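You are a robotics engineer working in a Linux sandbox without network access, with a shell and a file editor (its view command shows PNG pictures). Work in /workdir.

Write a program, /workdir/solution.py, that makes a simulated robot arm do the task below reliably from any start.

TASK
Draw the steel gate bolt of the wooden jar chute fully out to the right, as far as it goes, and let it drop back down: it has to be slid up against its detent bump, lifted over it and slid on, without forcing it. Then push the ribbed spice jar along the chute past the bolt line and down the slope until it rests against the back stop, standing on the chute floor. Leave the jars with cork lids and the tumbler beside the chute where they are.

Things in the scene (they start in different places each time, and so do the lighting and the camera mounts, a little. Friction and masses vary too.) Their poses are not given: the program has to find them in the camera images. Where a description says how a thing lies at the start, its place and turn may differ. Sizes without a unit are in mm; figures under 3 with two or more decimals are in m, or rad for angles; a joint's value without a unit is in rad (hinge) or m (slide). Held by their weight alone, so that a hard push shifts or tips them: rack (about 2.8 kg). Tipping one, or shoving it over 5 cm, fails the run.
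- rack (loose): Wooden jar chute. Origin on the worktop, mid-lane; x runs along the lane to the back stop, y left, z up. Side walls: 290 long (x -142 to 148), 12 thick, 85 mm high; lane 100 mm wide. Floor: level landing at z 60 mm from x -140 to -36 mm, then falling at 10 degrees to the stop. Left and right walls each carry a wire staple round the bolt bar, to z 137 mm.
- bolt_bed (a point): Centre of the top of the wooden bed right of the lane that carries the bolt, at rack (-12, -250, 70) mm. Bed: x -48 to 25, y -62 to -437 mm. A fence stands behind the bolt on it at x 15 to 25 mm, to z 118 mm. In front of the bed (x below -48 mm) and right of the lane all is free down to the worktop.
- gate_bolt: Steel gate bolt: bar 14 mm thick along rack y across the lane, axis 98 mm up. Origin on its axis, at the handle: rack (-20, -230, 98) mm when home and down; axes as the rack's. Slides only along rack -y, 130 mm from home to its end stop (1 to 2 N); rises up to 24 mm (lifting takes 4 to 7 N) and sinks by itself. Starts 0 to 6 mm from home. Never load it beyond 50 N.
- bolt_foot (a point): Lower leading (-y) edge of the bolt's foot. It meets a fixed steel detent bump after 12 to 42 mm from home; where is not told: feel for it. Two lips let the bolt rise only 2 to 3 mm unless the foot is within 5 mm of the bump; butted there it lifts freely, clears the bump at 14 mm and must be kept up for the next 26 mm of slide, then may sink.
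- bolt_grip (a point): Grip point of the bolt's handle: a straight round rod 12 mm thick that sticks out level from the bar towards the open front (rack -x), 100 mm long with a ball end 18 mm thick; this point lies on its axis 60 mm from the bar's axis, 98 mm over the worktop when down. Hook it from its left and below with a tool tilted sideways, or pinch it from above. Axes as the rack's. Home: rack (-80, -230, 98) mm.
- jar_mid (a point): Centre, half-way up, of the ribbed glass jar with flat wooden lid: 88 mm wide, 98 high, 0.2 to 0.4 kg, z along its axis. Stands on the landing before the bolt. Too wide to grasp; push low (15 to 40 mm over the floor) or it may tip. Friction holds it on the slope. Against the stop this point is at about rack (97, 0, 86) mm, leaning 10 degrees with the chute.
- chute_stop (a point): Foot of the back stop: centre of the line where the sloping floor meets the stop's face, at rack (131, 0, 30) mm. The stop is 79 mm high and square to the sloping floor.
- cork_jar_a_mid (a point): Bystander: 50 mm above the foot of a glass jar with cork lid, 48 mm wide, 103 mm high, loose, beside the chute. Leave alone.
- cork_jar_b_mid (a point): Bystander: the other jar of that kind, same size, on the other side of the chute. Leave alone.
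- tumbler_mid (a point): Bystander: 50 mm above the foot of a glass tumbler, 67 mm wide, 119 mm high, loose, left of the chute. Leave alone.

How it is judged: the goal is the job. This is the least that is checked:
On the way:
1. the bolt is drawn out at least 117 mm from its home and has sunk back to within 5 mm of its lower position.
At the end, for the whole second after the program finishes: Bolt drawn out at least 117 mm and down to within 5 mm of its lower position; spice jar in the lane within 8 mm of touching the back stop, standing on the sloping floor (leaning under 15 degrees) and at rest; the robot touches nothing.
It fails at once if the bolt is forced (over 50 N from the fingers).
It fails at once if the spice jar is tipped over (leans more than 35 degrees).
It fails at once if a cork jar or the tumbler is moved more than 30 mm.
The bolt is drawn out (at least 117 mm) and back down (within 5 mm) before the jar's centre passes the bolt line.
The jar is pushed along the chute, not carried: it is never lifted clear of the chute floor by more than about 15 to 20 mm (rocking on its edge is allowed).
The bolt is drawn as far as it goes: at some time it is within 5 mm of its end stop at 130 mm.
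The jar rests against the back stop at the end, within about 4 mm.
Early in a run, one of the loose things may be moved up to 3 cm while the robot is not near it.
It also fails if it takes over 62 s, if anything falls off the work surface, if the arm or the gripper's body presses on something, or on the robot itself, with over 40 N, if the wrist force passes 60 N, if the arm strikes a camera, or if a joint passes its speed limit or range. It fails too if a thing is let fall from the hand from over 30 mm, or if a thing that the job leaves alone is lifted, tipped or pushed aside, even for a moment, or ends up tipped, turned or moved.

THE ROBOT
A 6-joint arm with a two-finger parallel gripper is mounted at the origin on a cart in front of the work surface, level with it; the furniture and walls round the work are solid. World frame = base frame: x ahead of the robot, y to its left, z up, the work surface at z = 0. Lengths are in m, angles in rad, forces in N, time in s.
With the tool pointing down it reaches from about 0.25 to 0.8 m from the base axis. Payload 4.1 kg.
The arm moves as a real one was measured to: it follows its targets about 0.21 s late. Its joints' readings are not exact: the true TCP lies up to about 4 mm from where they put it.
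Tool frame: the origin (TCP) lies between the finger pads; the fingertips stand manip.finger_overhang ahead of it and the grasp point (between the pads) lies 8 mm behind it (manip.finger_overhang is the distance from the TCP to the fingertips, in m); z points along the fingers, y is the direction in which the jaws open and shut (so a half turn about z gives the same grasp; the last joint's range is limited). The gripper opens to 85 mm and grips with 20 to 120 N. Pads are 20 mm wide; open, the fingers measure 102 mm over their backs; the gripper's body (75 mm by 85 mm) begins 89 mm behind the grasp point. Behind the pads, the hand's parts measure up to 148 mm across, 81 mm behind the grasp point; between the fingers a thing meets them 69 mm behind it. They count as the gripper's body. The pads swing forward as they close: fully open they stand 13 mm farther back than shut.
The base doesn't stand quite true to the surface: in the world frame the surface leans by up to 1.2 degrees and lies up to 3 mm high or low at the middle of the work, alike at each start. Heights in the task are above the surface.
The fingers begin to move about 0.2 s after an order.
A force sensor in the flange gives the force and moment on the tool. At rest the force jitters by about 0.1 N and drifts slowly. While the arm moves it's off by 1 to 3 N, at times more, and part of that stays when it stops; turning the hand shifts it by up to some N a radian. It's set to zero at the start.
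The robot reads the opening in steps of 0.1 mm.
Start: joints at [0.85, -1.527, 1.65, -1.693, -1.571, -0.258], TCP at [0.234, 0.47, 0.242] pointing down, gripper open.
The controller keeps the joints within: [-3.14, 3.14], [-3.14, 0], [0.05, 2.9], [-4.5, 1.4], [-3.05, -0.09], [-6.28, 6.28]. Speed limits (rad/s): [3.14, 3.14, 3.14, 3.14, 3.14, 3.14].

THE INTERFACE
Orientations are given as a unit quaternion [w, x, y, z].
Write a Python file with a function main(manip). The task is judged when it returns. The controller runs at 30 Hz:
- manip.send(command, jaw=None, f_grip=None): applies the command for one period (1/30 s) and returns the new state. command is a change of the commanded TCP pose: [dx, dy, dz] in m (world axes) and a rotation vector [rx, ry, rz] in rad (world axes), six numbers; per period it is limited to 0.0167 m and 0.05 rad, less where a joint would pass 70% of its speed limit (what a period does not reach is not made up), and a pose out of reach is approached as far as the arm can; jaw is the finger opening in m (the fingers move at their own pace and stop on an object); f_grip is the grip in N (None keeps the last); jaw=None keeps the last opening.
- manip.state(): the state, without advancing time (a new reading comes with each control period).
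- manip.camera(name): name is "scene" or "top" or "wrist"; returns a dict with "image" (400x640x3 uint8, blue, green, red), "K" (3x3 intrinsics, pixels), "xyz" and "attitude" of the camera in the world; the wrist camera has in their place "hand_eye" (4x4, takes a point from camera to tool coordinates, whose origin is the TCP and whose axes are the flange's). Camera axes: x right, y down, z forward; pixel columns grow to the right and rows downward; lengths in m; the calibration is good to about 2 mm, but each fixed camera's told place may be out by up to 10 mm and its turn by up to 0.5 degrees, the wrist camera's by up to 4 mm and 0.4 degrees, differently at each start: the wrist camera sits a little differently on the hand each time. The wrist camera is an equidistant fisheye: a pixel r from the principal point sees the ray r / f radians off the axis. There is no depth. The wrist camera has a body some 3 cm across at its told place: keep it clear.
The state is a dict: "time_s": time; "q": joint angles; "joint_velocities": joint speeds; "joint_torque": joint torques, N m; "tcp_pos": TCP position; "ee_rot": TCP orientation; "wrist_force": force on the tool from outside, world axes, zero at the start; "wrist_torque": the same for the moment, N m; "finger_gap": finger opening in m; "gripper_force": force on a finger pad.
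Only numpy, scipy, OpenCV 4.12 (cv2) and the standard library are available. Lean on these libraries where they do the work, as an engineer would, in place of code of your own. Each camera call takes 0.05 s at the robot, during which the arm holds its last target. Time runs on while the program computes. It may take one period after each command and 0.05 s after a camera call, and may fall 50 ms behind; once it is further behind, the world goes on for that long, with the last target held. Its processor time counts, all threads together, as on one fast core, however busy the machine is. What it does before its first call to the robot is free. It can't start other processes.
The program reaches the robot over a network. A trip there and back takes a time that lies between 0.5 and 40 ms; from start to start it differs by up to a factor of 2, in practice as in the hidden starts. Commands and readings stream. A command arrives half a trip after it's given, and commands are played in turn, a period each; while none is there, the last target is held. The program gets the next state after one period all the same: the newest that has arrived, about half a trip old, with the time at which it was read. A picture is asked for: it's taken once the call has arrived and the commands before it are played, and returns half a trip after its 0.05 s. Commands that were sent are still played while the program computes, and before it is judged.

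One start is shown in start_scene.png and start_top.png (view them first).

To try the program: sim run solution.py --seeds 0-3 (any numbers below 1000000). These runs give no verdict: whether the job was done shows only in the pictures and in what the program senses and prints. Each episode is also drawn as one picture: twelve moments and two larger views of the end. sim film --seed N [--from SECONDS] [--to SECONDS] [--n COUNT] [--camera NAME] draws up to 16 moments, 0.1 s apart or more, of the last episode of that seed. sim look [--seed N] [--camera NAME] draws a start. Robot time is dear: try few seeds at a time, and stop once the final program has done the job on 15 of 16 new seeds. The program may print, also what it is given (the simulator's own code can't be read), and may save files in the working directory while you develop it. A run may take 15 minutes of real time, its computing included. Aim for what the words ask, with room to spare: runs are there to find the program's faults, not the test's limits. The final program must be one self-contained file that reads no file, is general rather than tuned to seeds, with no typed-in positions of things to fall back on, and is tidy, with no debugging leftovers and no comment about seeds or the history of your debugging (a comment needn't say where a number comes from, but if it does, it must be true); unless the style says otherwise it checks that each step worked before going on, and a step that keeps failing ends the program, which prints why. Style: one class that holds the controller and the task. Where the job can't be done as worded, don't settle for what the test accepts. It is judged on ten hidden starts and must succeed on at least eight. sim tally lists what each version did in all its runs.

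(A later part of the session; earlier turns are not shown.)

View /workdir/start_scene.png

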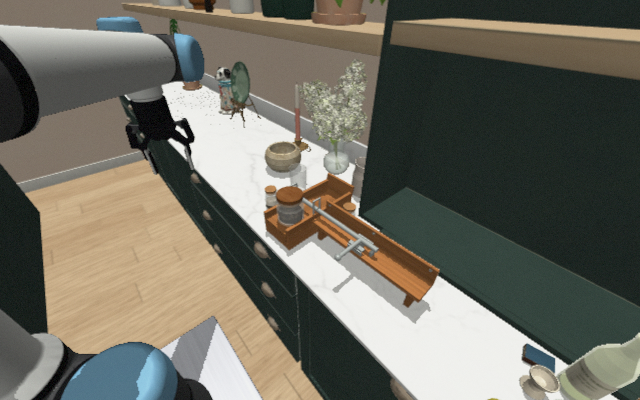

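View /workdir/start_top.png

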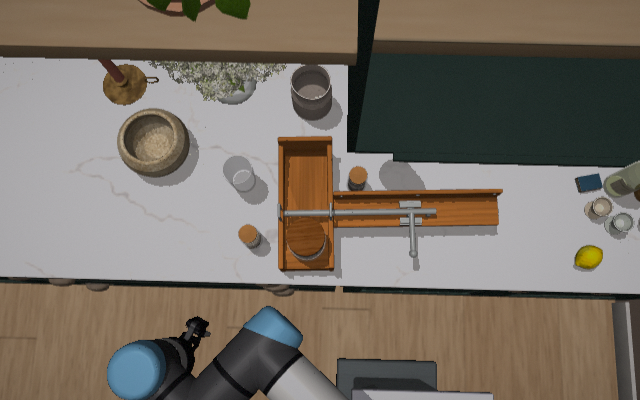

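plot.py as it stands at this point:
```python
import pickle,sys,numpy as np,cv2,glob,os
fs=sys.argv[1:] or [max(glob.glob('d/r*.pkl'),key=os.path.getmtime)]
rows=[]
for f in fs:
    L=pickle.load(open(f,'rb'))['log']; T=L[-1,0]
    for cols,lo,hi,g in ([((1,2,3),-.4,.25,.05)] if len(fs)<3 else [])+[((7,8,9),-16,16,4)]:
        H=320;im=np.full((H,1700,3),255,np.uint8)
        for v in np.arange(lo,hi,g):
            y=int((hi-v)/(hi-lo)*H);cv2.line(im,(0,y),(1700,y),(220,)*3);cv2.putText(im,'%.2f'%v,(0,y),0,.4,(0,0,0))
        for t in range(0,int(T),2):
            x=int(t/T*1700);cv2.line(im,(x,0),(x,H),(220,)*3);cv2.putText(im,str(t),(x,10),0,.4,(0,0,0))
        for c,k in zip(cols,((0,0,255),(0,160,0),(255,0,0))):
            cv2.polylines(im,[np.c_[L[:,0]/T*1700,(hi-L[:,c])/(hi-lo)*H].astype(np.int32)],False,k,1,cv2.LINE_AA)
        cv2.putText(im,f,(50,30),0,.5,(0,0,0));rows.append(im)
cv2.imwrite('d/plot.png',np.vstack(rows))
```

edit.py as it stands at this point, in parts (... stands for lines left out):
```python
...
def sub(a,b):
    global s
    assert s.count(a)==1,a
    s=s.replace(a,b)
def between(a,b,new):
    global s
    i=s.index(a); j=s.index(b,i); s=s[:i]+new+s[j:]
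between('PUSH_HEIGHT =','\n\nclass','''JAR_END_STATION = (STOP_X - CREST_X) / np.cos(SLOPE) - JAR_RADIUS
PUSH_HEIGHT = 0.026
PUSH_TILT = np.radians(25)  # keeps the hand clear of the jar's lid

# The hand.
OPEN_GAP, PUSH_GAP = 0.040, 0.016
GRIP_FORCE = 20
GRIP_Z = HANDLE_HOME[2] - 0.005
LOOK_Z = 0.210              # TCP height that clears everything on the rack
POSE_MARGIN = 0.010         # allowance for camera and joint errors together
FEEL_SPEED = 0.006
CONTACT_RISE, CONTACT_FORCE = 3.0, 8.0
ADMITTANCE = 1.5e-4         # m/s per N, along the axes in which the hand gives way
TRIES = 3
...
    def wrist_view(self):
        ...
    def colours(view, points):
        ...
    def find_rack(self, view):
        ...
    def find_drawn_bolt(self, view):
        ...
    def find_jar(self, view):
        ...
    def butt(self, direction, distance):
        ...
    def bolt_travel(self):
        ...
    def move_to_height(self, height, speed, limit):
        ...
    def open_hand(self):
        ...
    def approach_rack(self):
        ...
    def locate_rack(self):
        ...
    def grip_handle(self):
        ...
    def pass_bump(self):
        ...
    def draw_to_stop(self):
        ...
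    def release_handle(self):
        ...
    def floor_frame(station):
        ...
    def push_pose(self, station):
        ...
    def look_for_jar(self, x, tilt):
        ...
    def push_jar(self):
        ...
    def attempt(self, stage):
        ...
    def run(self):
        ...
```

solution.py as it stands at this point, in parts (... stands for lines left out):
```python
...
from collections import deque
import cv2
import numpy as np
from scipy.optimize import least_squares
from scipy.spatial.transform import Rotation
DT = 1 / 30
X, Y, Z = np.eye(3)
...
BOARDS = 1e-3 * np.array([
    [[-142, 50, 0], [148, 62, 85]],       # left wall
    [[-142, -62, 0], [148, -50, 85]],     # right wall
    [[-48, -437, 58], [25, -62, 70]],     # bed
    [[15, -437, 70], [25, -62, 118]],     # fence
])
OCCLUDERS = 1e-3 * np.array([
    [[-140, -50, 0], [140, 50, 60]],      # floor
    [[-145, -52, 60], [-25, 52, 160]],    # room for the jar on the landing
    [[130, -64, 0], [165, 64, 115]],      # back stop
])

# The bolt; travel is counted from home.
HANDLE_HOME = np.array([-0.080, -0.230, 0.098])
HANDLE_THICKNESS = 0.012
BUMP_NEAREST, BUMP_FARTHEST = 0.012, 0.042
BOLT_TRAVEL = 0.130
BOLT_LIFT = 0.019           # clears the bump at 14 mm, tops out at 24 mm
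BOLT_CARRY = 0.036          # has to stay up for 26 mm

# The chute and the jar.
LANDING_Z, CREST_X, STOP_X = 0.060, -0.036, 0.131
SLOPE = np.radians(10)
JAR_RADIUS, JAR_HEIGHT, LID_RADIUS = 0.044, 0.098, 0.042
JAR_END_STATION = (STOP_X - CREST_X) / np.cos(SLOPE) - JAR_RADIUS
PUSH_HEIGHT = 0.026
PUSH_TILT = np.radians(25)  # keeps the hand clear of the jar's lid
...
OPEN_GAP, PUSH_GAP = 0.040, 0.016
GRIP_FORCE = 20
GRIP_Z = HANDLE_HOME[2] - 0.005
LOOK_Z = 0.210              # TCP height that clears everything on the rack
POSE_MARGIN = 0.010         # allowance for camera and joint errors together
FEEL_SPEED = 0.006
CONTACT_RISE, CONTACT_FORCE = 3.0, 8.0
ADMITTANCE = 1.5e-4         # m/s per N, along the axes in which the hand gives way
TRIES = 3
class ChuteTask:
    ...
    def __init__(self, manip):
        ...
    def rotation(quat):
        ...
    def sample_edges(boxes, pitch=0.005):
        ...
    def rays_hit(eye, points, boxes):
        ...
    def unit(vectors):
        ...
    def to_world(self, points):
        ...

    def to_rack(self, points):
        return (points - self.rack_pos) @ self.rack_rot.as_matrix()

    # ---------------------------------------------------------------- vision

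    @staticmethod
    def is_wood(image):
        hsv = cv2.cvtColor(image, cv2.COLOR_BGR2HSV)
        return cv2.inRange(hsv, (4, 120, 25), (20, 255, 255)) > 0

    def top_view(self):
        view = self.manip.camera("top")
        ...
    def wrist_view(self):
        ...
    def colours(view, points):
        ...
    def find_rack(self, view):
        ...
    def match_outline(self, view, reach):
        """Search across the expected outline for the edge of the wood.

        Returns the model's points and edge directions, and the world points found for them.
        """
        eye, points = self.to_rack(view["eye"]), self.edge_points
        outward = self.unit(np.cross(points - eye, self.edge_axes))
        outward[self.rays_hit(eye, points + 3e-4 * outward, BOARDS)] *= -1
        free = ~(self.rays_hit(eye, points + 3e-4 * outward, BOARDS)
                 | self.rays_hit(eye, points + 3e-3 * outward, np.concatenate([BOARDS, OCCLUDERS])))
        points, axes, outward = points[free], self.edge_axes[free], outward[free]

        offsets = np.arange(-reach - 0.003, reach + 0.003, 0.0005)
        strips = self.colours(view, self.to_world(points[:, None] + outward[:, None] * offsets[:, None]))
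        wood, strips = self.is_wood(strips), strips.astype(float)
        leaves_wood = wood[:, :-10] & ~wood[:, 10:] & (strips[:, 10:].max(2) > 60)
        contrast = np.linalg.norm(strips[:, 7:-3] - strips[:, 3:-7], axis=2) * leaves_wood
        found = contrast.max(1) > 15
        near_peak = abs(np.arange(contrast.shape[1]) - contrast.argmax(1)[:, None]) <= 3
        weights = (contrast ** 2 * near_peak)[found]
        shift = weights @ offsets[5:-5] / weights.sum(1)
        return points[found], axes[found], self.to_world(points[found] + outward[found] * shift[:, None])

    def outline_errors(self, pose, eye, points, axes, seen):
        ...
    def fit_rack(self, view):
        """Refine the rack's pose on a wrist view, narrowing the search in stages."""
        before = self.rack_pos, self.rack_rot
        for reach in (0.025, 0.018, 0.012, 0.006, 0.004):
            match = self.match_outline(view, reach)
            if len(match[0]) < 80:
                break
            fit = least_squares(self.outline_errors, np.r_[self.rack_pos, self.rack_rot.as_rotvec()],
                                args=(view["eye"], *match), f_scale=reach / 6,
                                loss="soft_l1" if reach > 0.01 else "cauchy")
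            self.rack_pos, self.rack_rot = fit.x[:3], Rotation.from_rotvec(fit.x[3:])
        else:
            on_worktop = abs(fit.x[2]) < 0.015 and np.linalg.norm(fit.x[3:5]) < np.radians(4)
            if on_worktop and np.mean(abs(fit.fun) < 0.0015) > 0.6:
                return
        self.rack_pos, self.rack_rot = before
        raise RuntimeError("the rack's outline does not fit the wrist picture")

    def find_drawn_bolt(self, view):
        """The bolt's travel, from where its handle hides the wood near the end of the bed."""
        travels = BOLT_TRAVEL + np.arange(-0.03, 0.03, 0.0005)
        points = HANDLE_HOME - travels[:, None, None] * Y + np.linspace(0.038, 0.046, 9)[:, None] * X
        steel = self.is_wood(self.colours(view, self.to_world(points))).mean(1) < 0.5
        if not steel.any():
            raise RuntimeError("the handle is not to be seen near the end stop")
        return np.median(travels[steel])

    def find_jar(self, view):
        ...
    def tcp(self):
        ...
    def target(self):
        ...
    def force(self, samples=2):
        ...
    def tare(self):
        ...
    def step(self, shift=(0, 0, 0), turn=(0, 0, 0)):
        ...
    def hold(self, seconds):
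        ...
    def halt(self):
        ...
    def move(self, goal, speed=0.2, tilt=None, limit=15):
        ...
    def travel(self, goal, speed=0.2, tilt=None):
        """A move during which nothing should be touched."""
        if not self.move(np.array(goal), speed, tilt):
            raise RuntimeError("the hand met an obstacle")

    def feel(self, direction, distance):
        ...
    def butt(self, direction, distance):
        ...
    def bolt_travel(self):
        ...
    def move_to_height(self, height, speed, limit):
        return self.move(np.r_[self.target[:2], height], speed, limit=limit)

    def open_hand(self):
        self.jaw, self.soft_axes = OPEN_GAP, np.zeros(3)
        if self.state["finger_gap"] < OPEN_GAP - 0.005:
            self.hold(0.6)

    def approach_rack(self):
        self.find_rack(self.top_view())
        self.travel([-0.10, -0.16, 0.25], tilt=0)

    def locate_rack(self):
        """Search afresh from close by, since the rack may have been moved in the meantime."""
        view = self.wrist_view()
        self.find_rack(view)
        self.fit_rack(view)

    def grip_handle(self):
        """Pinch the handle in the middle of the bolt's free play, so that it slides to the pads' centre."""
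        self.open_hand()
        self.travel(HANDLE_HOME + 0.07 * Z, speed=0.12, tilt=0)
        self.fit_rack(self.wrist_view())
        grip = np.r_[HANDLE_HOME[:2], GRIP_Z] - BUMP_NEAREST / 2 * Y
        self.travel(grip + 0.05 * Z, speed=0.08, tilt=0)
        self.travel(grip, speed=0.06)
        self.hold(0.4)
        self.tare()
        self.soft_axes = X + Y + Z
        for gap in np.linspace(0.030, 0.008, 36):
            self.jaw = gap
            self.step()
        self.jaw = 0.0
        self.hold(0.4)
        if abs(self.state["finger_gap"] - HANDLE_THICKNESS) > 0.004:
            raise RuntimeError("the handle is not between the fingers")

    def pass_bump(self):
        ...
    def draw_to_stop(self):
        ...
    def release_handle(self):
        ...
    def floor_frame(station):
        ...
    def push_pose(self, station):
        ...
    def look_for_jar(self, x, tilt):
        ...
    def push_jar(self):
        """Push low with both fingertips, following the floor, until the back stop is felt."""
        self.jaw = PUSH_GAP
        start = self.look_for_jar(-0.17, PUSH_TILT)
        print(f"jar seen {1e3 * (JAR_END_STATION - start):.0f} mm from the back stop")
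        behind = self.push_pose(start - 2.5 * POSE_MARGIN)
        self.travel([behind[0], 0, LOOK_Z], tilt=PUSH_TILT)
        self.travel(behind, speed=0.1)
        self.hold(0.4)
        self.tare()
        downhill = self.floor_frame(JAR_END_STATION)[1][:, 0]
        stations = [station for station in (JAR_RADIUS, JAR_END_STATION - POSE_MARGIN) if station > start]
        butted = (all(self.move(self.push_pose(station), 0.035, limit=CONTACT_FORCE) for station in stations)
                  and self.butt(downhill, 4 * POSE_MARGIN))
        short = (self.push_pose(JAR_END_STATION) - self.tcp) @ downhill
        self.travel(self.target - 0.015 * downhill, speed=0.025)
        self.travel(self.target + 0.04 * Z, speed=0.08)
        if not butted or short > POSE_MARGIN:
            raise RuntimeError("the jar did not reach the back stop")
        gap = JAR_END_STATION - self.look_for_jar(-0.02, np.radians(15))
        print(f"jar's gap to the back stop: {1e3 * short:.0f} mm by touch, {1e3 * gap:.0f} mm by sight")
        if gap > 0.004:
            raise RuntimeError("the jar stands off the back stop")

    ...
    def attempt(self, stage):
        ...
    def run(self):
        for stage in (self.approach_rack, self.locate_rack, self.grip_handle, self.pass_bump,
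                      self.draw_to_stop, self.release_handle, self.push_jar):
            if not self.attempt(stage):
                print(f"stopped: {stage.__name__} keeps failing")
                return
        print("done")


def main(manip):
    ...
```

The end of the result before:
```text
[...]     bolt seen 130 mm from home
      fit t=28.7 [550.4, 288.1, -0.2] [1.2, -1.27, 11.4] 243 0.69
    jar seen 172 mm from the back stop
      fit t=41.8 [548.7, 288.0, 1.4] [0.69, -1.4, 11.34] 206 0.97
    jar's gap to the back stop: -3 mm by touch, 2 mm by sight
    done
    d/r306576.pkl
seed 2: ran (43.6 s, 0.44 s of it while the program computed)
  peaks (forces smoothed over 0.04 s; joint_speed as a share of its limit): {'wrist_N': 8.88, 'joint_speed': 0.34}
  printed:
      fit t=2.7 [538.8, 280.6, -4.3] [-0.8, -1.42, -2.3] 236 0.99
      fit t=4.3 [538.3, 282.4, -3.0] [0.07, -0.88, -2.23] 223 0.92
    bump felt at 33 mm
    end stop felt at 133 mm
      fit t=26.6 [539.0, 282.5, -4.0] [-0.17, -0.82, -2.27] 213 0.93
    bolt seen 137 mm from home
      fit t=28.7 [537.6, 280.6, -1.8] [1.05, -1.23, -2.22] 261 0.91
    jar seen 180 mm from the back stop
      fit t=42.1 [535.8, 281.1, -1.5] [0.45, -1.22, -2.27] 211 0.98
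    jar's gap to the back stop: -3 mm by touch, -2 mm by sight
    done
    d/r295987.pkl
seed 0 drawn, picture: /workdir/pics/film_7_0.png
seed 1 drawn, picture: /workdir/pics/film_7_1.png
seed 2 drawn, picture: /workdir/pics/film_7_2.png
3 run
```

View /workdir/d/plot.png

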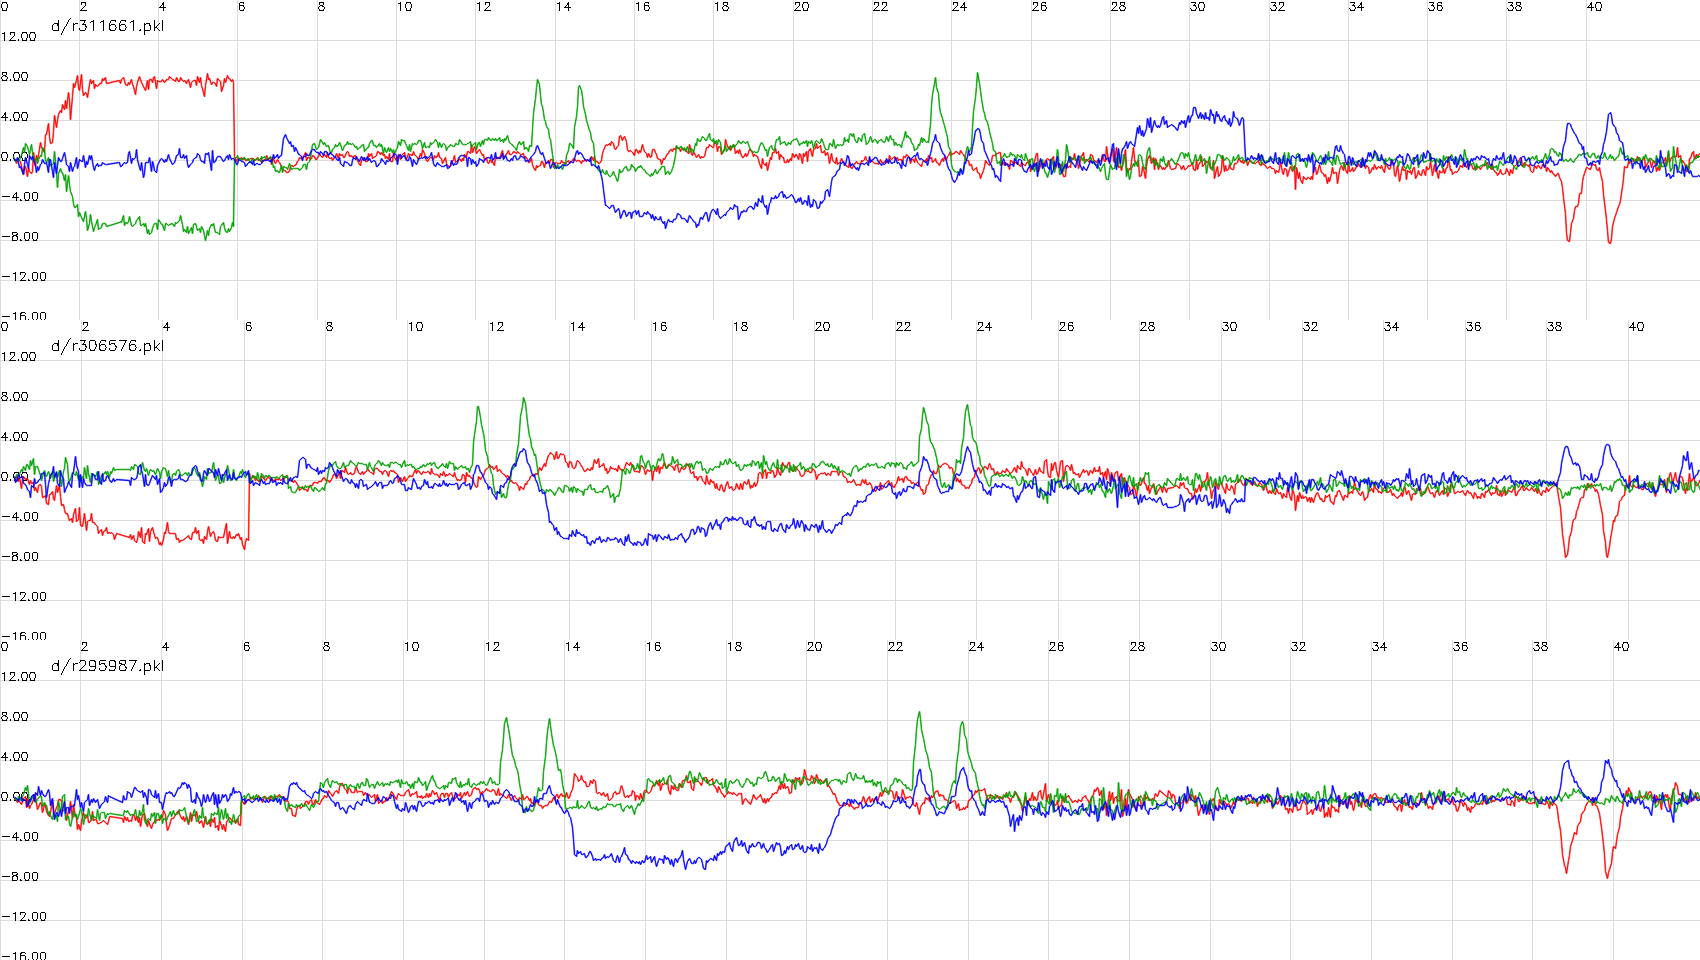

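```bash
cd /workdir; cat > show.py <<'E'
import pickle,sys,numpy as np,cv2
from solution import *
def load(f,i):
    v,p,r=pickle.load(open(f,'rb'))['views'][i]
    t=ChuteTask.__new__(ChuteTask); t.edge_points,t.edge_axes=t.sample_edges(BOARDS); t.rack_pos=p;t.rack_rot=Rotation.from_rotvec(r); return t,v
def px(v,P):
    p=(P-v['eye'])@v['axes']; r=np.hypot(p[...,0],p[...,1])
    return p[...,:2]*(np.arctan2(r,p[...,2])/r)[...,None]*v['K'][0,0]+v['K'][:2,2]
def draw(f,i,k=3):
    t,v=load(f,i); im=cv2.resize(v['image'],None,fx=k,fy=k,interpolation=cv2.INTER_CUBIC)
    m=t.match_outline(v,.004); e=t.outline_errors(np.r_[t.rack_pos,t.rack_rot.as_rotvec()],v['eye'],*m)
    dot=lambda p,c:cv2.circle(im,tuple(np.round((p+.5)*k-.5).astype(int)),2,c,-1)
    for p,x in zip(px(v,t.to_world(m[0])),e): dot(p,(0,200,0) if abs(x)<.0015 else (0,0,255))
    for p in px(v,t.to_world(np.array([HANDLE_HOME-a*Y+b*X for a in(.1,.13,.16) for b in(.038,.046)]))): dot(p,(255,0,255))
    return im
if __name__=='__main__':
    cv2.imwrite('d/m.png',np.vstack([draw('d/r311661.pkl',2)[150:700,300:1900],draw('d/r306576.pkl',3)[0:750,300:1900]]))
E
python3 show.py
```

View /workdir/d/m.png

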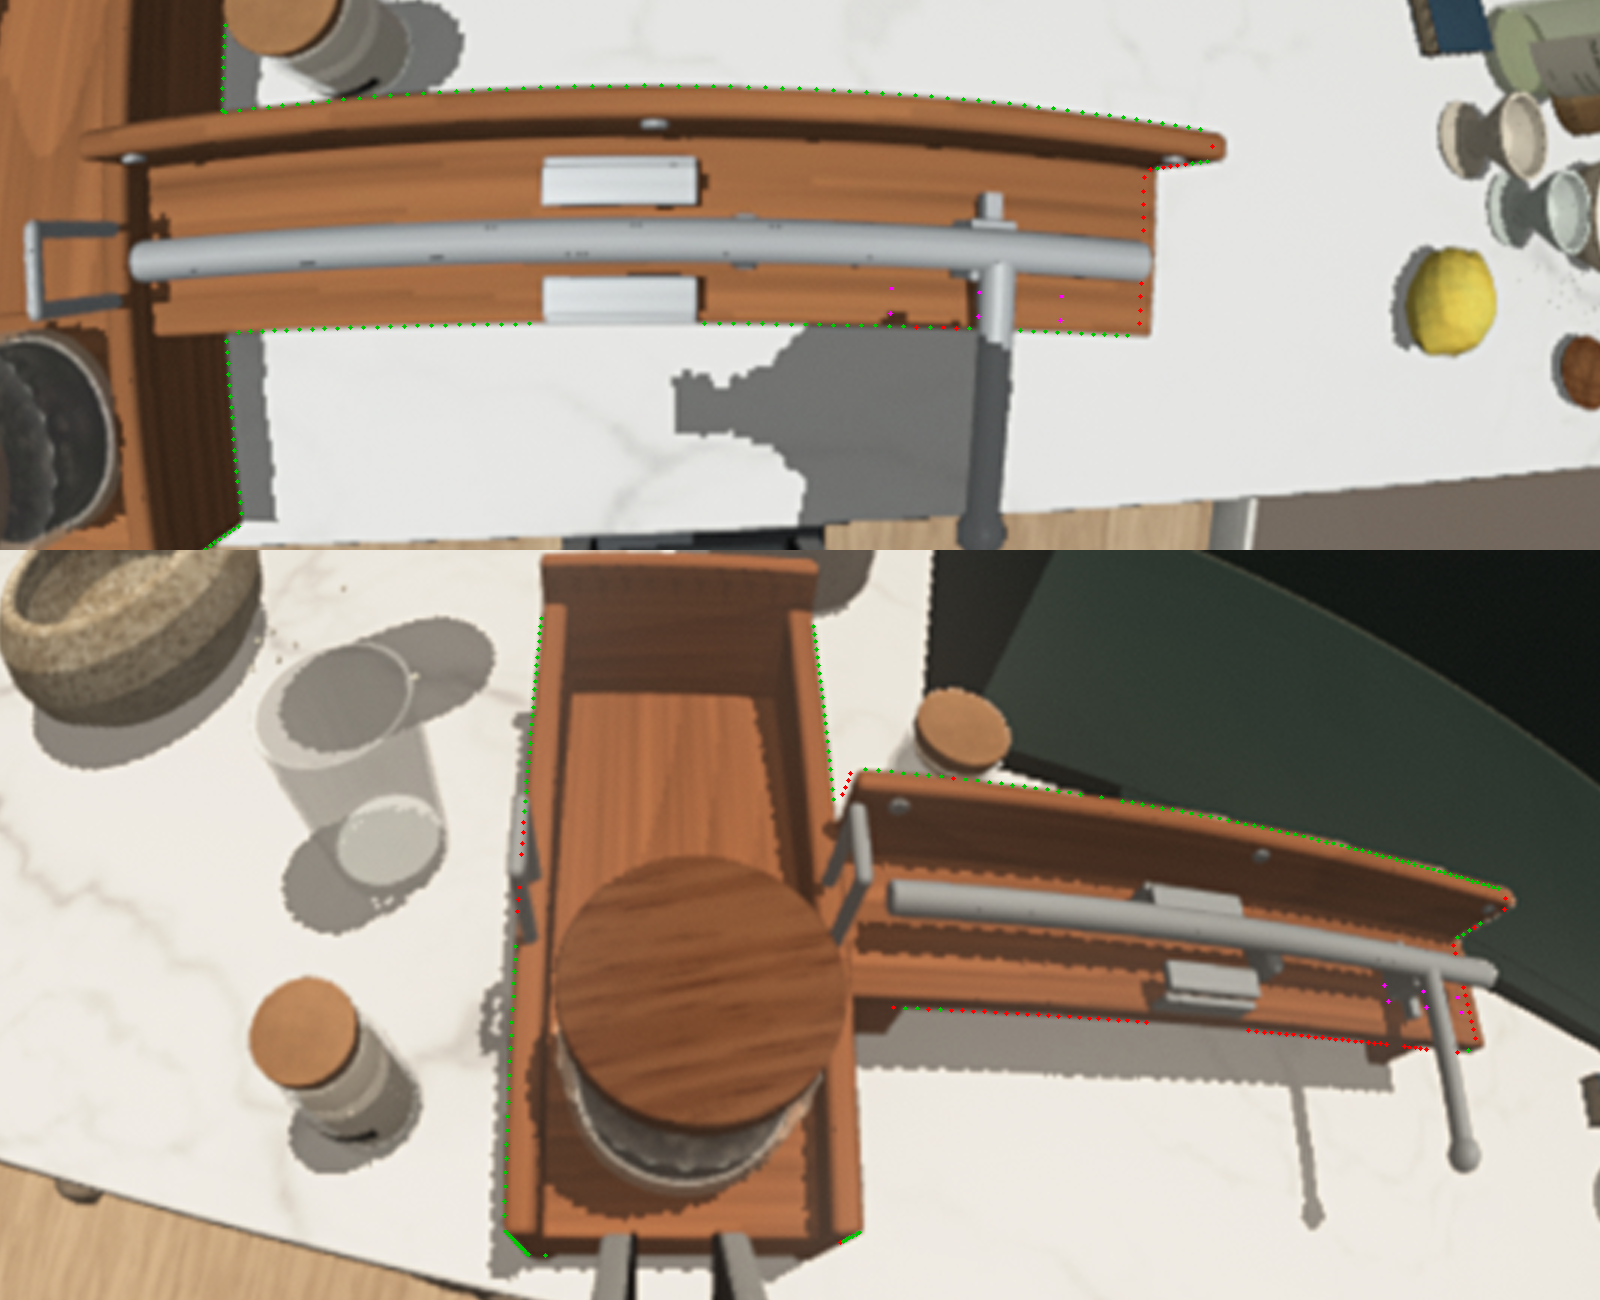

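```bash
cd /workdir; cat > ba.py <<'E'
from show import *
import glob, solution
np.set_printoptions(suppress=True,precision=2,linewidth=170)
D=[]
for f in ['d/r311661.pkl','d/r306576.pkl','d/r295987.pkl']:
    for i in range(5):
        t,v=load(f,i); m=t.match_outline(v,.008)
        P=m[0]; box=np.argmax([((P>=b[0]-1e-9)&(P<=b[1]+1e-9)).all(1) for b in BOARDS],0)
        D.append((t,v,m,box,np.r_[t.rack_pos,t.rack_rot.as_rotvec()]))
def solve(free,bias,foc):
    n=len(free)
    def res(x,split=False):
        out=[]
        for j,(t,v,(P,A,S),box,_) in enumerate(D):
            Q=P.copy()
            for (bs,s,a),d in zip(free,x):
                for b in bs: Q[(box==b)&(abs(P[:,a]-BOARDS[b,s,a])<1e-9),a]+=d
            r=(S-v['eye'])@v['axes']; rr=np.hypot(r[:,0],r[:,1]); th=np.arctan2(rr,r[:,2])*(1+x[n+1]*foc); L=np.linalg.norm(r,axis=1)
            S2=(np.c_[r[:,:2]*(np.sin(th)/rr)[:,None],np.cos(th)]*L[:,None])@v['axes'].T+v['eye']
            eye=t.to_rack(v['eye']); o=t.unit(np.cross(P-eye,A)); o*=np.sign(((P-BOARDS[box].mean(1))*o).sum(1))[:,None]
            out.append(t.outline_errors(x[n+2+6*j:n+8+6*j],v['eye'],Q+o*x[n]*bias*L[:,None]/.31,A,S2))
        return out if split else np.concatenate(out)
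    x=np.r_[np.zeros(n+2),np.concatenate([d[4] for d in D])]
    r=least_squares(res,x,loss='soft_l1',f_scale=.0007,max_nfev=25); x=r.x
    print('cost',r.cost*1e6,'dims',x[:n]*1e3,'bias px',x[n]*1e3,'focal %',x[n+1]*100)
    return x[n+2:].reshape(-1,6)*np.r_[[1e3]*3,[57.3]*3]
F=[((2,),0,2),((3,),1,1)]
solve([],0,0); solve(F,0,0); print(solve(F,1,0)); print(solve(F,1,1)); print(solve(F+[((2,3),0,1),((0,1),0,2),((2,),0,0),((3,),1,0)],1,1))
E
python3 ba.py
```

```text
cost 870.3980321351848 dims [] bias px 3248.3812094049613 focal % 1209.6557038921105
cost 816.894440598407 dims [ 3.45 -2.27] bias px -1206.1836300718326 focal % 212.70046993550008
cost 644.7202384718898 dims [ 0.2  -1.21] bias px -0.6126573745541178 focal % -87.80361054532709
[[536.96 287.     3.32   0.38  -0.62  -3.2 ]
 [537.34 286.94   3.79   0.26  -0.91  -3.16]
 [537.88 286.78   3.58   0.02  -1.    -3.18]
 [535.4  288.16   2.2    1.08  -1.04  -3.08]
 [534.22 288.41   4.41   1.25  -0.25  -3.09]
 [548.37 286.68   1.14  -0.28  -0.28  11.26]
 [549.93 287.34   1.87  -0.22  -0.98  11.27]
 [549.3  287.52   0.9   -0.82  -1.01  11.31]
 [552.25 288.09   1.87   0.92  -3.09  11.41]
 [547.15 288.07   5.45   0.94  -0.39  11.32]
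 [537.6  279.48  -0.03  -0.19  -0.71  -2.32]
 [538.68 280.05  -0.16  -0.31  -1.11  -2.3 ]
 [539.12 279.66  -0.55  -0.62  -1.07  -2.32]
 [536.28 280.44   0.52   0.73  -1.23  -2.39]
 [534.47 281.63   2.56   0.82  -0.26  -2.32]]
cost 644.0404703002968 dims [ 0.15 -1.21] bias px -0.6235664544262204 focal % 0.2564447013847981
[[537.19 287.     4.33   0.34  -0.67  -3.19]
 [537.57 286.91   4.87   0.27  -0.97  -3.16]
 [538.13 286.76   4.81   0.06  -1.06  -3.18]
 [535.22 288.05   3.14   0.98  -1.11  -3.1 ]
 [534.19 288.26   5.27   1.14  -0.26  -3.1 ]
 [548.58 286.73   2.13  -0.33  -0.34  11.28]
 [550.15 287.4    2.93  -0.19  -1.05  11.27]
 [549.53 287.58   2.15  -0.77  -1.07  11.31]
 [552.18 287.96   2.81   0.83  -3.24  11.4 ]
 [547.16 287.92   6.31   0.84  -0.41  11.32]
 [537.83 279.47   0.98  -0.23  -0.76  -2.31]
 [538.9  280.05   0.91  -0.29  -1.18  -2.29]
 [539.37 279.65   0.68  -0.58  -1.13  -2.32]
 [536.11 280.33   1.45   0.63  -1.3   -2.4 ]
 [534.44 281.49   3.42   0.71  -0.27  -2.32]]
cost 626.6909156030875 dims [ 2.14 -1.52 -1.05  2.6  -0.94 -1.09] bias px -0.2939952054477611 focal % 0.3461099272768161
[[538.54 286.96   4.1    0.58  -0.81  -3.18]
 [538.69 286.39   5.19   0.65  -0.98  -3.16]
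 [539.14 286.36   5.04   0.56  -1.03  -3.15]
 [535.35 288.02   2.74   1.09  -0.66  -3.01]
 [535.71 288.07   3.54   1.03  -0.56  -3.11]
 [549.8  287.04   1.81  -0.1   -0.42  11.31]
 [551.34 287.22   3.18   0.16  -1.02  11.28]
 [550.56 287.45   2.43  -0.25  -0.94  11.34]
 [551.24 287.76   2.39   0.86  -1.95  11.47]
 [548.67 288.12   4.59   0.77  -0.72  11.3 ]
 [539.22 279.48   0.64  -0.02  -0.92  -2.3 ]
 [540.   279.55   1.24   0.08  -1.18  -2.29]
 [540.37 279.29   0.9   -0.09  -1.09  -2.29]
 [536.24 280.28   1.06   0.73  -0.86  -2.32]
 [535.96 281.31   1.71   0.61  -0.58  -2.34]]
```

```bash
cd /workdir; cat > edit2.py <<'E'
exec(open('edit.py').read().split("between('PUSH_HEIGHT")[0])
sub('''        shift = weights @ offsets[5:-5] / weights.sum(1)
''','''        shift = weights @ offsets[5:-5] / weights.sum(1)
        shift += EDGE_BLEED * np.linalg.norm(points[found] - eye, axis=1) / view["K"][0, 0]
''')
sub('''])

# The bolt;''','''])
EDGE_BLEED = 0.6            # pixels by which the wood looks too small against the bright worktop

# The bolt;''')
sub('''f_scale=reach / 6,
                                loss="soft_l1" if reach > 0.01 else "cauchy")''','''loss="soft_l1", f_scale=reach / 6)''')
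sub('''        if not self.move(np.array(goal), speed, tilt):''','''        self.tare()
        if not self.move(np.array(goal), speed, tilt, limit=20):''')
open('solution.py','w').write(s)
E
python3 edit2.py; cat > off.py <<'E'
from show import *
np.set_printoptions(suppress=True,precision=2,linewidth=170)
for f in ['d/r311661.pkl','d/r306576.pkl','d/r295987.pkl']:
    for i in range(5):
        t,v=load(f,i)
        if i==0: t.find_rack(v); print('coarse',t.rack_pos)
        t.fit_rack(v); m=t.match_outline(v,.004); e=t.outline_errors(np.r_[t.rack_pos,t.rack_rot.as_rotvec()],v['eye'],*m)
        print(i,t.rack_pos*1e3,t.rack_rot.as_rotvec(degrees=True),round(np.mean(abs(e)<.0015),2), t.find_drawn_bolt(v) if i==2 else JAR_END_STATION-t.find_jar(v) if i>2 else '')
        if i==1:
            p,r=t.rack_pos.copy(),t.rack_rot; out=[]
            for a in np.arange(8)*np.pi/4:
                t.rack_pos=p+.03*np.array([np.cos(a),np.sin(a),0]);t.rack_rot=r
                try: t.fit_rack(v); out.append(np.linalg.norm(t.rack_pos-p)*1e3)
                except RuntimeError: out.append(-1)
            print('   30 mm off ->',np.array(out))
E
python3 off.py
```

```text
coarse [0.54 0.29 0.  ]
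0 [536.95 287.     3.4 ] [ 0.4  -0.61 -3.2 ] 0.99 
1 [537.37 286.97   3.74] [ 0.25 -0.91 -3.16] 0.98 
   30 mm off -> [-1.    0.01  0.    0.   -1.    0.01  0.01  0.01]
2 [537.89 286.81   3.54] [ 0.03 -0.99 -3.18] 0.95 0.13175000000000003
3 [535.51 288.18   2.35] [ 1.08 -1.21 -3.07] 0.93 0.17457624418491938
4 [534.18 288.41   4.45] [ 1.26 -0.26 -3.07] 0.99 0.002576244184919224
coarse [0.55 0.29 0.  ]
0 [548.33 286.67   1.17] [-0.28 -0.29 11.27] 0.95 
1 [549.96 287.35   1.87] [-0.21 -0.99 11.26] 0.98 
   30 mm off -> [-1.    0.01  0.02  0.01 -1.    0.01  0.01  0.  ]
2 [549.46 287.41   1.11] [-0.72 -0.98 11.28] 0.96 0.12650000000000003
3 [550.84 288.02   2.54] [ 1.09 -2.31 11.46] 0.69 0.17157624418491937
4 [547.22 288.1    5.4 ] [ 0.96 -0.44 11.33] 1.0 0.002576244184919224
coarse [0.54 0.28 0.  ]
0 [537.58 279.52  -0.11] [-0.2  -0.71 -2.32] 1.0 
1 [538.68 280.12  -0.26] [-0.32 -1.14 -2.28] 0.98 
   30 mm off -> [-1.    0.01  0.    0.   -1.    0.    0.01  0.01]
2 [539.17 279.66  -0.57] [-0.6  -1.09 -2.32] 0.97 0.13250000000000003
3 [536.37 280.48   0.78] [ 0.78 -1.36 -2.36] 0.96 0.18057624418491938
4 [534.29 281.59   2.52] [ 0.83 -0.27 -2.28] 0.99 -0.00042375581508077853
```

```bash
cd /workdir; cat > edit3.py <<'E'
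exec(open('edit.py').read().split("between('PUSH_HEIGHT")[0])
between('        leaves_wood =','        weights =','''        leaves_wood = wood[:, :-10] & ~wood[:, 10:]
        contrast = np.linalg.norm(strips[:, 7:-3] - strips[:, 3:-7], axis=2) * leaves_wood
        peaks = contrast.argmax(1)
        against_worktop = strips[np.arange(len(peaks)), peaks + 10].min(1) > 70
        found = (contrast.max(1) > 15) & against_worktop
        near_peak = abs(np.arange(contrast.shape[1]) - peaks[:, None]) <= 3
''')
sub('''        self.fit_rack(self.wrist_view())
        grip =''','''        self.locate_rack()
        grip =''')
open('solution.py','w').write(s)
E
python3 edit3.py; sed -i 's/if i==0: t.find/if i<2: t.find/; s/if i==1:/if 0:/' off.py; python3 off.py; python3 -c "
from show import *
cv2.imwrite('d/m.png',np.vstack([draw(f,2)[200:620,300:1900] for f in ['d/r306576.pkl','d/r295987.pkl']]))"
```

View /workdir/d/m.png

```text
coarse [0.54 0.29 0.  ]
0 [536.94 287.     3.4 ] [ 0.4 -0.6 -3.2] 0.99 
coarse [0.54 0.25 0.  ]
1 [537.37 286.97   3.77] [ 0.26 -0.91 -3.16] 0.99 
2 [537.88 286.8    3.59] [ 0.04 -0.98 -3.18] 0.96 0.13175000000000003
3 [535.46 288.22   2.44] [ 1.07 -1.25 -3.07] 0.96 0.17457624418491938
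4 [534.19 288.41   4.45] [ 1.26 -0.27 -3.07] 0.99 0.002576244184919224
coarse [0.55 0.29 0.  ]
0 [548.31 286.68   1.17] [-0.27 -0.29 11.27] 0.98 
coarse [0.57 0.23 0.  ]
1 [557.22 245.18   0.06] [ 0.09 -0.02 11.2 ] 0.97 
2 [549.25 287.51   0.91] [-0.8  -0.98 11.32] 0.97 0.12650000000000003
3 [549.24 287.27   2.6 ] [ 0.7  -1.46 11.33] 0.94 0.17257624418491938
4 [547.39 288.19   5.39] [ 0.97 -0.49 11.29] 0.99 0.002576244184919224
coarse [0.54 0.28 0.  ]
0 [537.6  279.52  -0.11] [-0.2  -0.72 -2.32] 1.0 
coarse [0.54 0.24 0.  ]
Traceback (most recent call last):
  File "/workdir/off.py", line 7, in <module>
    t.fit_rack(v); m=t.match_outline(v,.004); e=t.outline_errors(np.r_[t.rack_pos,t.rack_rot.as_rotvec()],v['eye'],*m)
    ~~~~~~~~~~^^^
  File "/workdir/solution.py", line 208, in fit_rack
    raise RuntimeError("the rack's outline does not fit the wrist picture")
RuntimeError: the rack's outline does not fit the wrist picture
```

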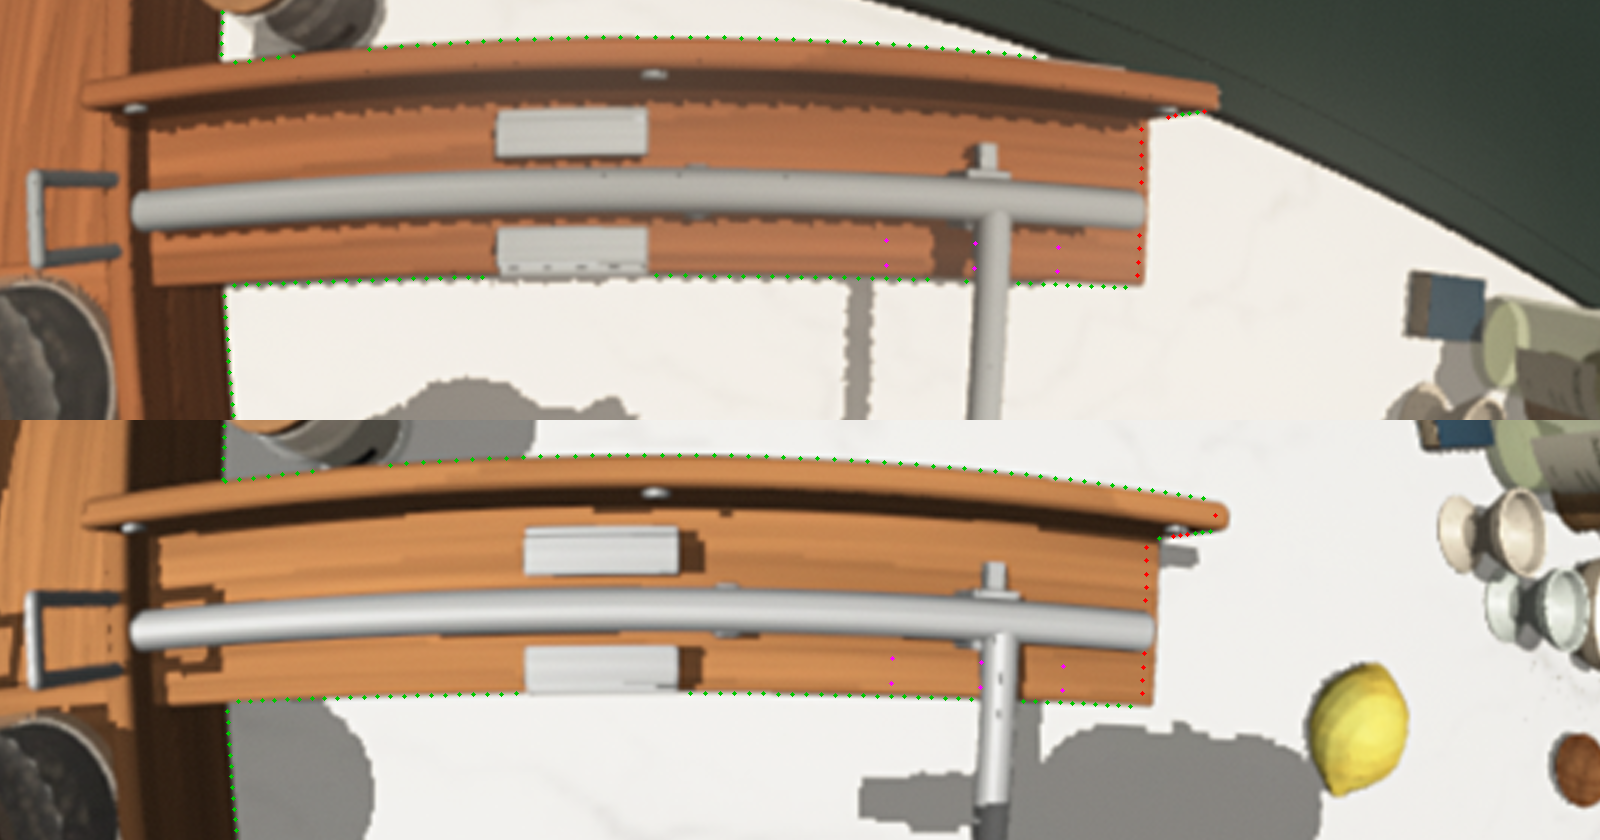

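```bash
cd /workdir; cat > edit4.py <<'E'
exec(open('edit.py').read().split("between('PUSH_HEIGHT")[0])
sub('def is_wood(image):','def is_wood(image, saturation=100):')
sub('(4, 120, 25)','(4, saturation, 25)')
sub('self.to_world(points))).mean(1) < 0.5','self.to_world(points)), saturation=65).mean(1) < 0.5')
sub('''            if on_worktop and np.mean(abs(fit.fun) < 0.0015) > 0.6:
''','''            close = abs(fit.fun[:-2]) < 0.0015
            along_lane, along_bed, _ = match[1][close].sum(0)
            if on_worktop and close.mean() > 0.6 and min(along_lane, along_bed) >= 30:
''')
sub('(0.025, 0.018, 0.012, 0.006, 0.004)','(0.036, 0.02, 0.012, 0.006, 0.004)')
between('    def approach_rack','        grip = np.r_','''    def locate_rack(self):
        self.find_rack(self.top_view())

    def approach_handle(self):
        """Find the rack afresh on the way, since it may have been moved in the meantime."""
        self.open_hand()
        if self.target[2] < LOOK_Z:
            self.travel([*self.target[:2], LOOK_Z], speed=0.12)
        self.travel([-0.10, -0.16, 0.25], tilt=0)
        view = self.wrist_view()
        self.find_rack(view)
        self.fit_rack(view)
        self.travel(HANDLE_HOME + 0.07 * Z, speed=0.12, tilt=0)
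        self.fit_rack(self.wrist_view())

    def grip_handle(self):
        """Pinch the handle in the middle of the bolt's free play, so that it slides to the pads' centre."""
        self.approach_handle()
''')
sub('''(self.approach_rack, self.locate_rack, self.grip_handle, self.pass_bump,
                      self.draw_to_stop, self.release_handle''','''(self.locate_rack, self.grip_handle, self.pass_bump, self.draw_to_stop,
                      self.release_handle''')
sub('if gap > 0.004:','if gap > 0.006:')
open('solution.py','w').write(s)
E
python3 edit4.py; sed -i 's/if i<2: t.find/if i<1: t.find/; s/if 0:/if i in(1,3):/' off.py; python3 off.py; cat solution.py tail.txt > dev.py; sim run dev.py --seeds 4-7; python3 plot.py $(ls -t d/r*.pkl | head -4)
```

View /workdir/d/plot.png

```text
coarse [0.54 0.29 0.  ]
0 [536.88 286.88   3.65] [ 0.43 -0.58 -3.2 ] 0.98 
1 [537.38 286.9    3.85] [ 0.28 -0.91 -3.16] 0.99 
   30 mm off -> [0.   0.   0.01 0.01 0.01 0.   0.01 0.01]
2 [537.86 286.69   3.72] [ 0.06 -0.99 -3.18] 0.97 0.13150000000000003
3 [535.28 288.27   2.78] [ 1.09 -1.25 -3.06] 0.97 0.17457624418491938
   30 mm off -> [-1.    0.04  0.02  0.02  0.03  0.05  0.03  0.04]
4 [534.16 288.42   4.6 ] [ 1.26 -0.24 -3.08] 0.99 0.002576244184919224
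coarse [0.55 0.29 0.  ]
0 [548.17 286.39   1.7 ] [-0.2  -0.21 11.25] 0.98 
1 [550.04 287.22   2.03] [-0.15 -0.99 11.24] 0.98 
   30 mm off -> [0.02 0.02 0.01 0.   0.   0.01 0.   0.02]
2 [549.17 287.45   0.87] [-0.89 -0.99 11.3 ] 0.96 0.13250000000000003
3 [549.34 287.32   2.7 ] [ 0.64 -1.71 11.27] 0.92 0.17257624418491938
   30 mm off -> [-1.   -1.    0.08  0.02  0.1   0.05  0.05  0.05]
4 [547.41 288.21   5.59] [ 0.96 -0.49 11.28] 0.98 0.0005762441849192224
coarse [0.54 0.28 0.  ]
0 [537.62 279.4   -0.01] [-0.19 -0.75 -2.32] 1.0 
1 [538.68 280.01  -0.15] [-0.29 -1.13 -2.29] 0.99 
   30 mm off -> [0.02 0.01 0.02 0.01 0.02 0.01 0.01 0.02]
2 [539.13 279.59  -0.47] [-0.57 -1.1  -2.32] 0.98 0.13225000000000003
3 [536.22 280.56   1.08] [ 0.78 -1.38 -2.36] 0.98 0.18057624418491938
   30 mm off -> [0.03 0.01 0.01 0.02 0.02 0.02 0.02 0.02]
4 [534.27 281.66   2.86] [ 0.86 -0.22 -2.29] 1.0 -0.00042375581508077853
seed 4: ran (42.78 s, 0.46 s of it while the program computed)
  peaks (forces smoothed over 0.04 s; joint_speed as a share of its limit): {'wrist_N': 9.32, 'joint_speed': 0.33}
  printed:
      fit t=2.7 [556.3, 283.9, -2.1] [-0.13, 0.19, -2.13] 293 0.97
      fit t=4.3 [558.9, 283.6, -1.2] [-0.0, -0.91, -2.11] 214 0.99
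    bump felt at 32 mm
    end stop felt at 132 mm
      fit t=26.4 [559.0, 283.6, -1.5] [-0.3, -0.93, -2.11] 208 0.98
    bolt seen 132 mm from home
      fit t=28.5 [559.3, 284.4, 0.4] [0.75, -1.7, -2.11] 235 0.97
    jar seen 172 mm from the back stop
      fit t=41.3 [556.3, 284.9, 2.0] [1.04, -0.18, -2.02] 211 0.99
    jar's gap to the back stop: -1 mm by touch, -0 mm by sight
    done
    d/r309643.pkl
seed 5: ran (40.25 s, 0.39 s of it while the program computed)
  peaks (forces smoothed over 0.04 s; joint_speed as a share of its limit): {'wrist_N': 9.7, 'joint_speed': 0.33}
  printed:
      fit t=2.8 [563.8, 290.3, -0.3] [-0.09, -0.78, 0.68] 232 0.98
      fit t=4.4 [564.7, 291.1, -0.1] [-0.21, -1.01, 0.69] 218 0.99
    bump felt at 15 mm
    end stop felt at 132 mm
      fit t=24.0 [565.4, 290.8, -0.2] [-0.37, -1.06, 0.66] 211 0.98
    bolt seen 133 mm from home
      fit t=26.2 [563.0, 291.5, 2.7] [0.79, -1.68, 0.65] 239 0.95
    jar seen 176 mm from the back stop
      fit t=38.8 [560.7, 292.5, 3.4] [0.94, -0.52, 0.76] 210 0.98
    jar's gap to the back stop: 0 mm by touch, -0 mm by sight
    done
    d/r284976.pkl
seed 6: ran (44.76 s, 0.42 s of it while the program computed)
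  peaks (forces smoothed over 0.04 s; joint_speed as a share of its limit): {'wrist_N': 10.32, 'joint_speed': 0.34}
  printed:
      fit t=2.8 [545.9, 290.3, 4.4] [-0.0, -0.32, 2.32] 236 0.99
      fit t=4.3 [546.6, 290.6, 4.8] [-0.12, -0.75, 2.35] 209 1.0
    bump felt at 43 mm
    end stop felt at 132 mm
      fit t=27.6 [547.2, 290.4, 4.7] [-0.29, -0.87, 2.34] 207 0.98
    bolt seen 132 mm from home
      fit t=29.8 [544.7, 291.4, 5.4] [0.86, -1.57, 2.34] 242 0.96
    jar seen 173 mm from the back stop
      fit t=43.3 [543.0, 291.7, 7.7] [1.02, -0.19, 2.39] 208 0.99
    jar's gap to the back stop: -5 mm by touch, 3 mm by sight
    done
    d/r290946.pkl
seed 7: ran (42.58 s, 0.38 s of it while the program computed)
  peaks (forces smoothed over 0.04 s; joint_speed as a share of its limit): {'wrist_N': 10.14, 'joint_speed': 0.33}
  printed:
      fit t=2.7 [545.7, 300.5, 1.5] [-0.15, -0.28, 0.12] 233 1.0
      fit t=4.3 [546.7, 300.8, 1.8] [-0.2, -0.76, 0.16] 213 1.0
    bump felt at 24 mm
    end stop felt at 134 mm
      fit t=25.4 [546.7, 300.7, 1.5] [-0.47, -0.74, 0.14] 210 0.98
    bolt seen 132 mm from home
      fit t=27.5 [545.4, 301.2, 2.8] [0.59, -1.34, 0.07] 242 0.98
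    jar seen 182 mm from the back stop
      fit t=41.1 [543.6, 301.4, 4.8] [0.74, -0.19, 0.21] 208 0.99
    jar's gap to the back stop: -4 mm by touch, -0 mm by sight
    done
    d/r306915.pkl
seed 4 drawn, picture: /workdir/pics/film_11_4.png
seed 5 drawn, picture: /workdir/pics/film_11_5.png
seed 6 drawn, picture: /workdir/pics/film_11_6.png
seed 7 drawn, picture: /workdir/pics/film_11_7.png
4 run
```

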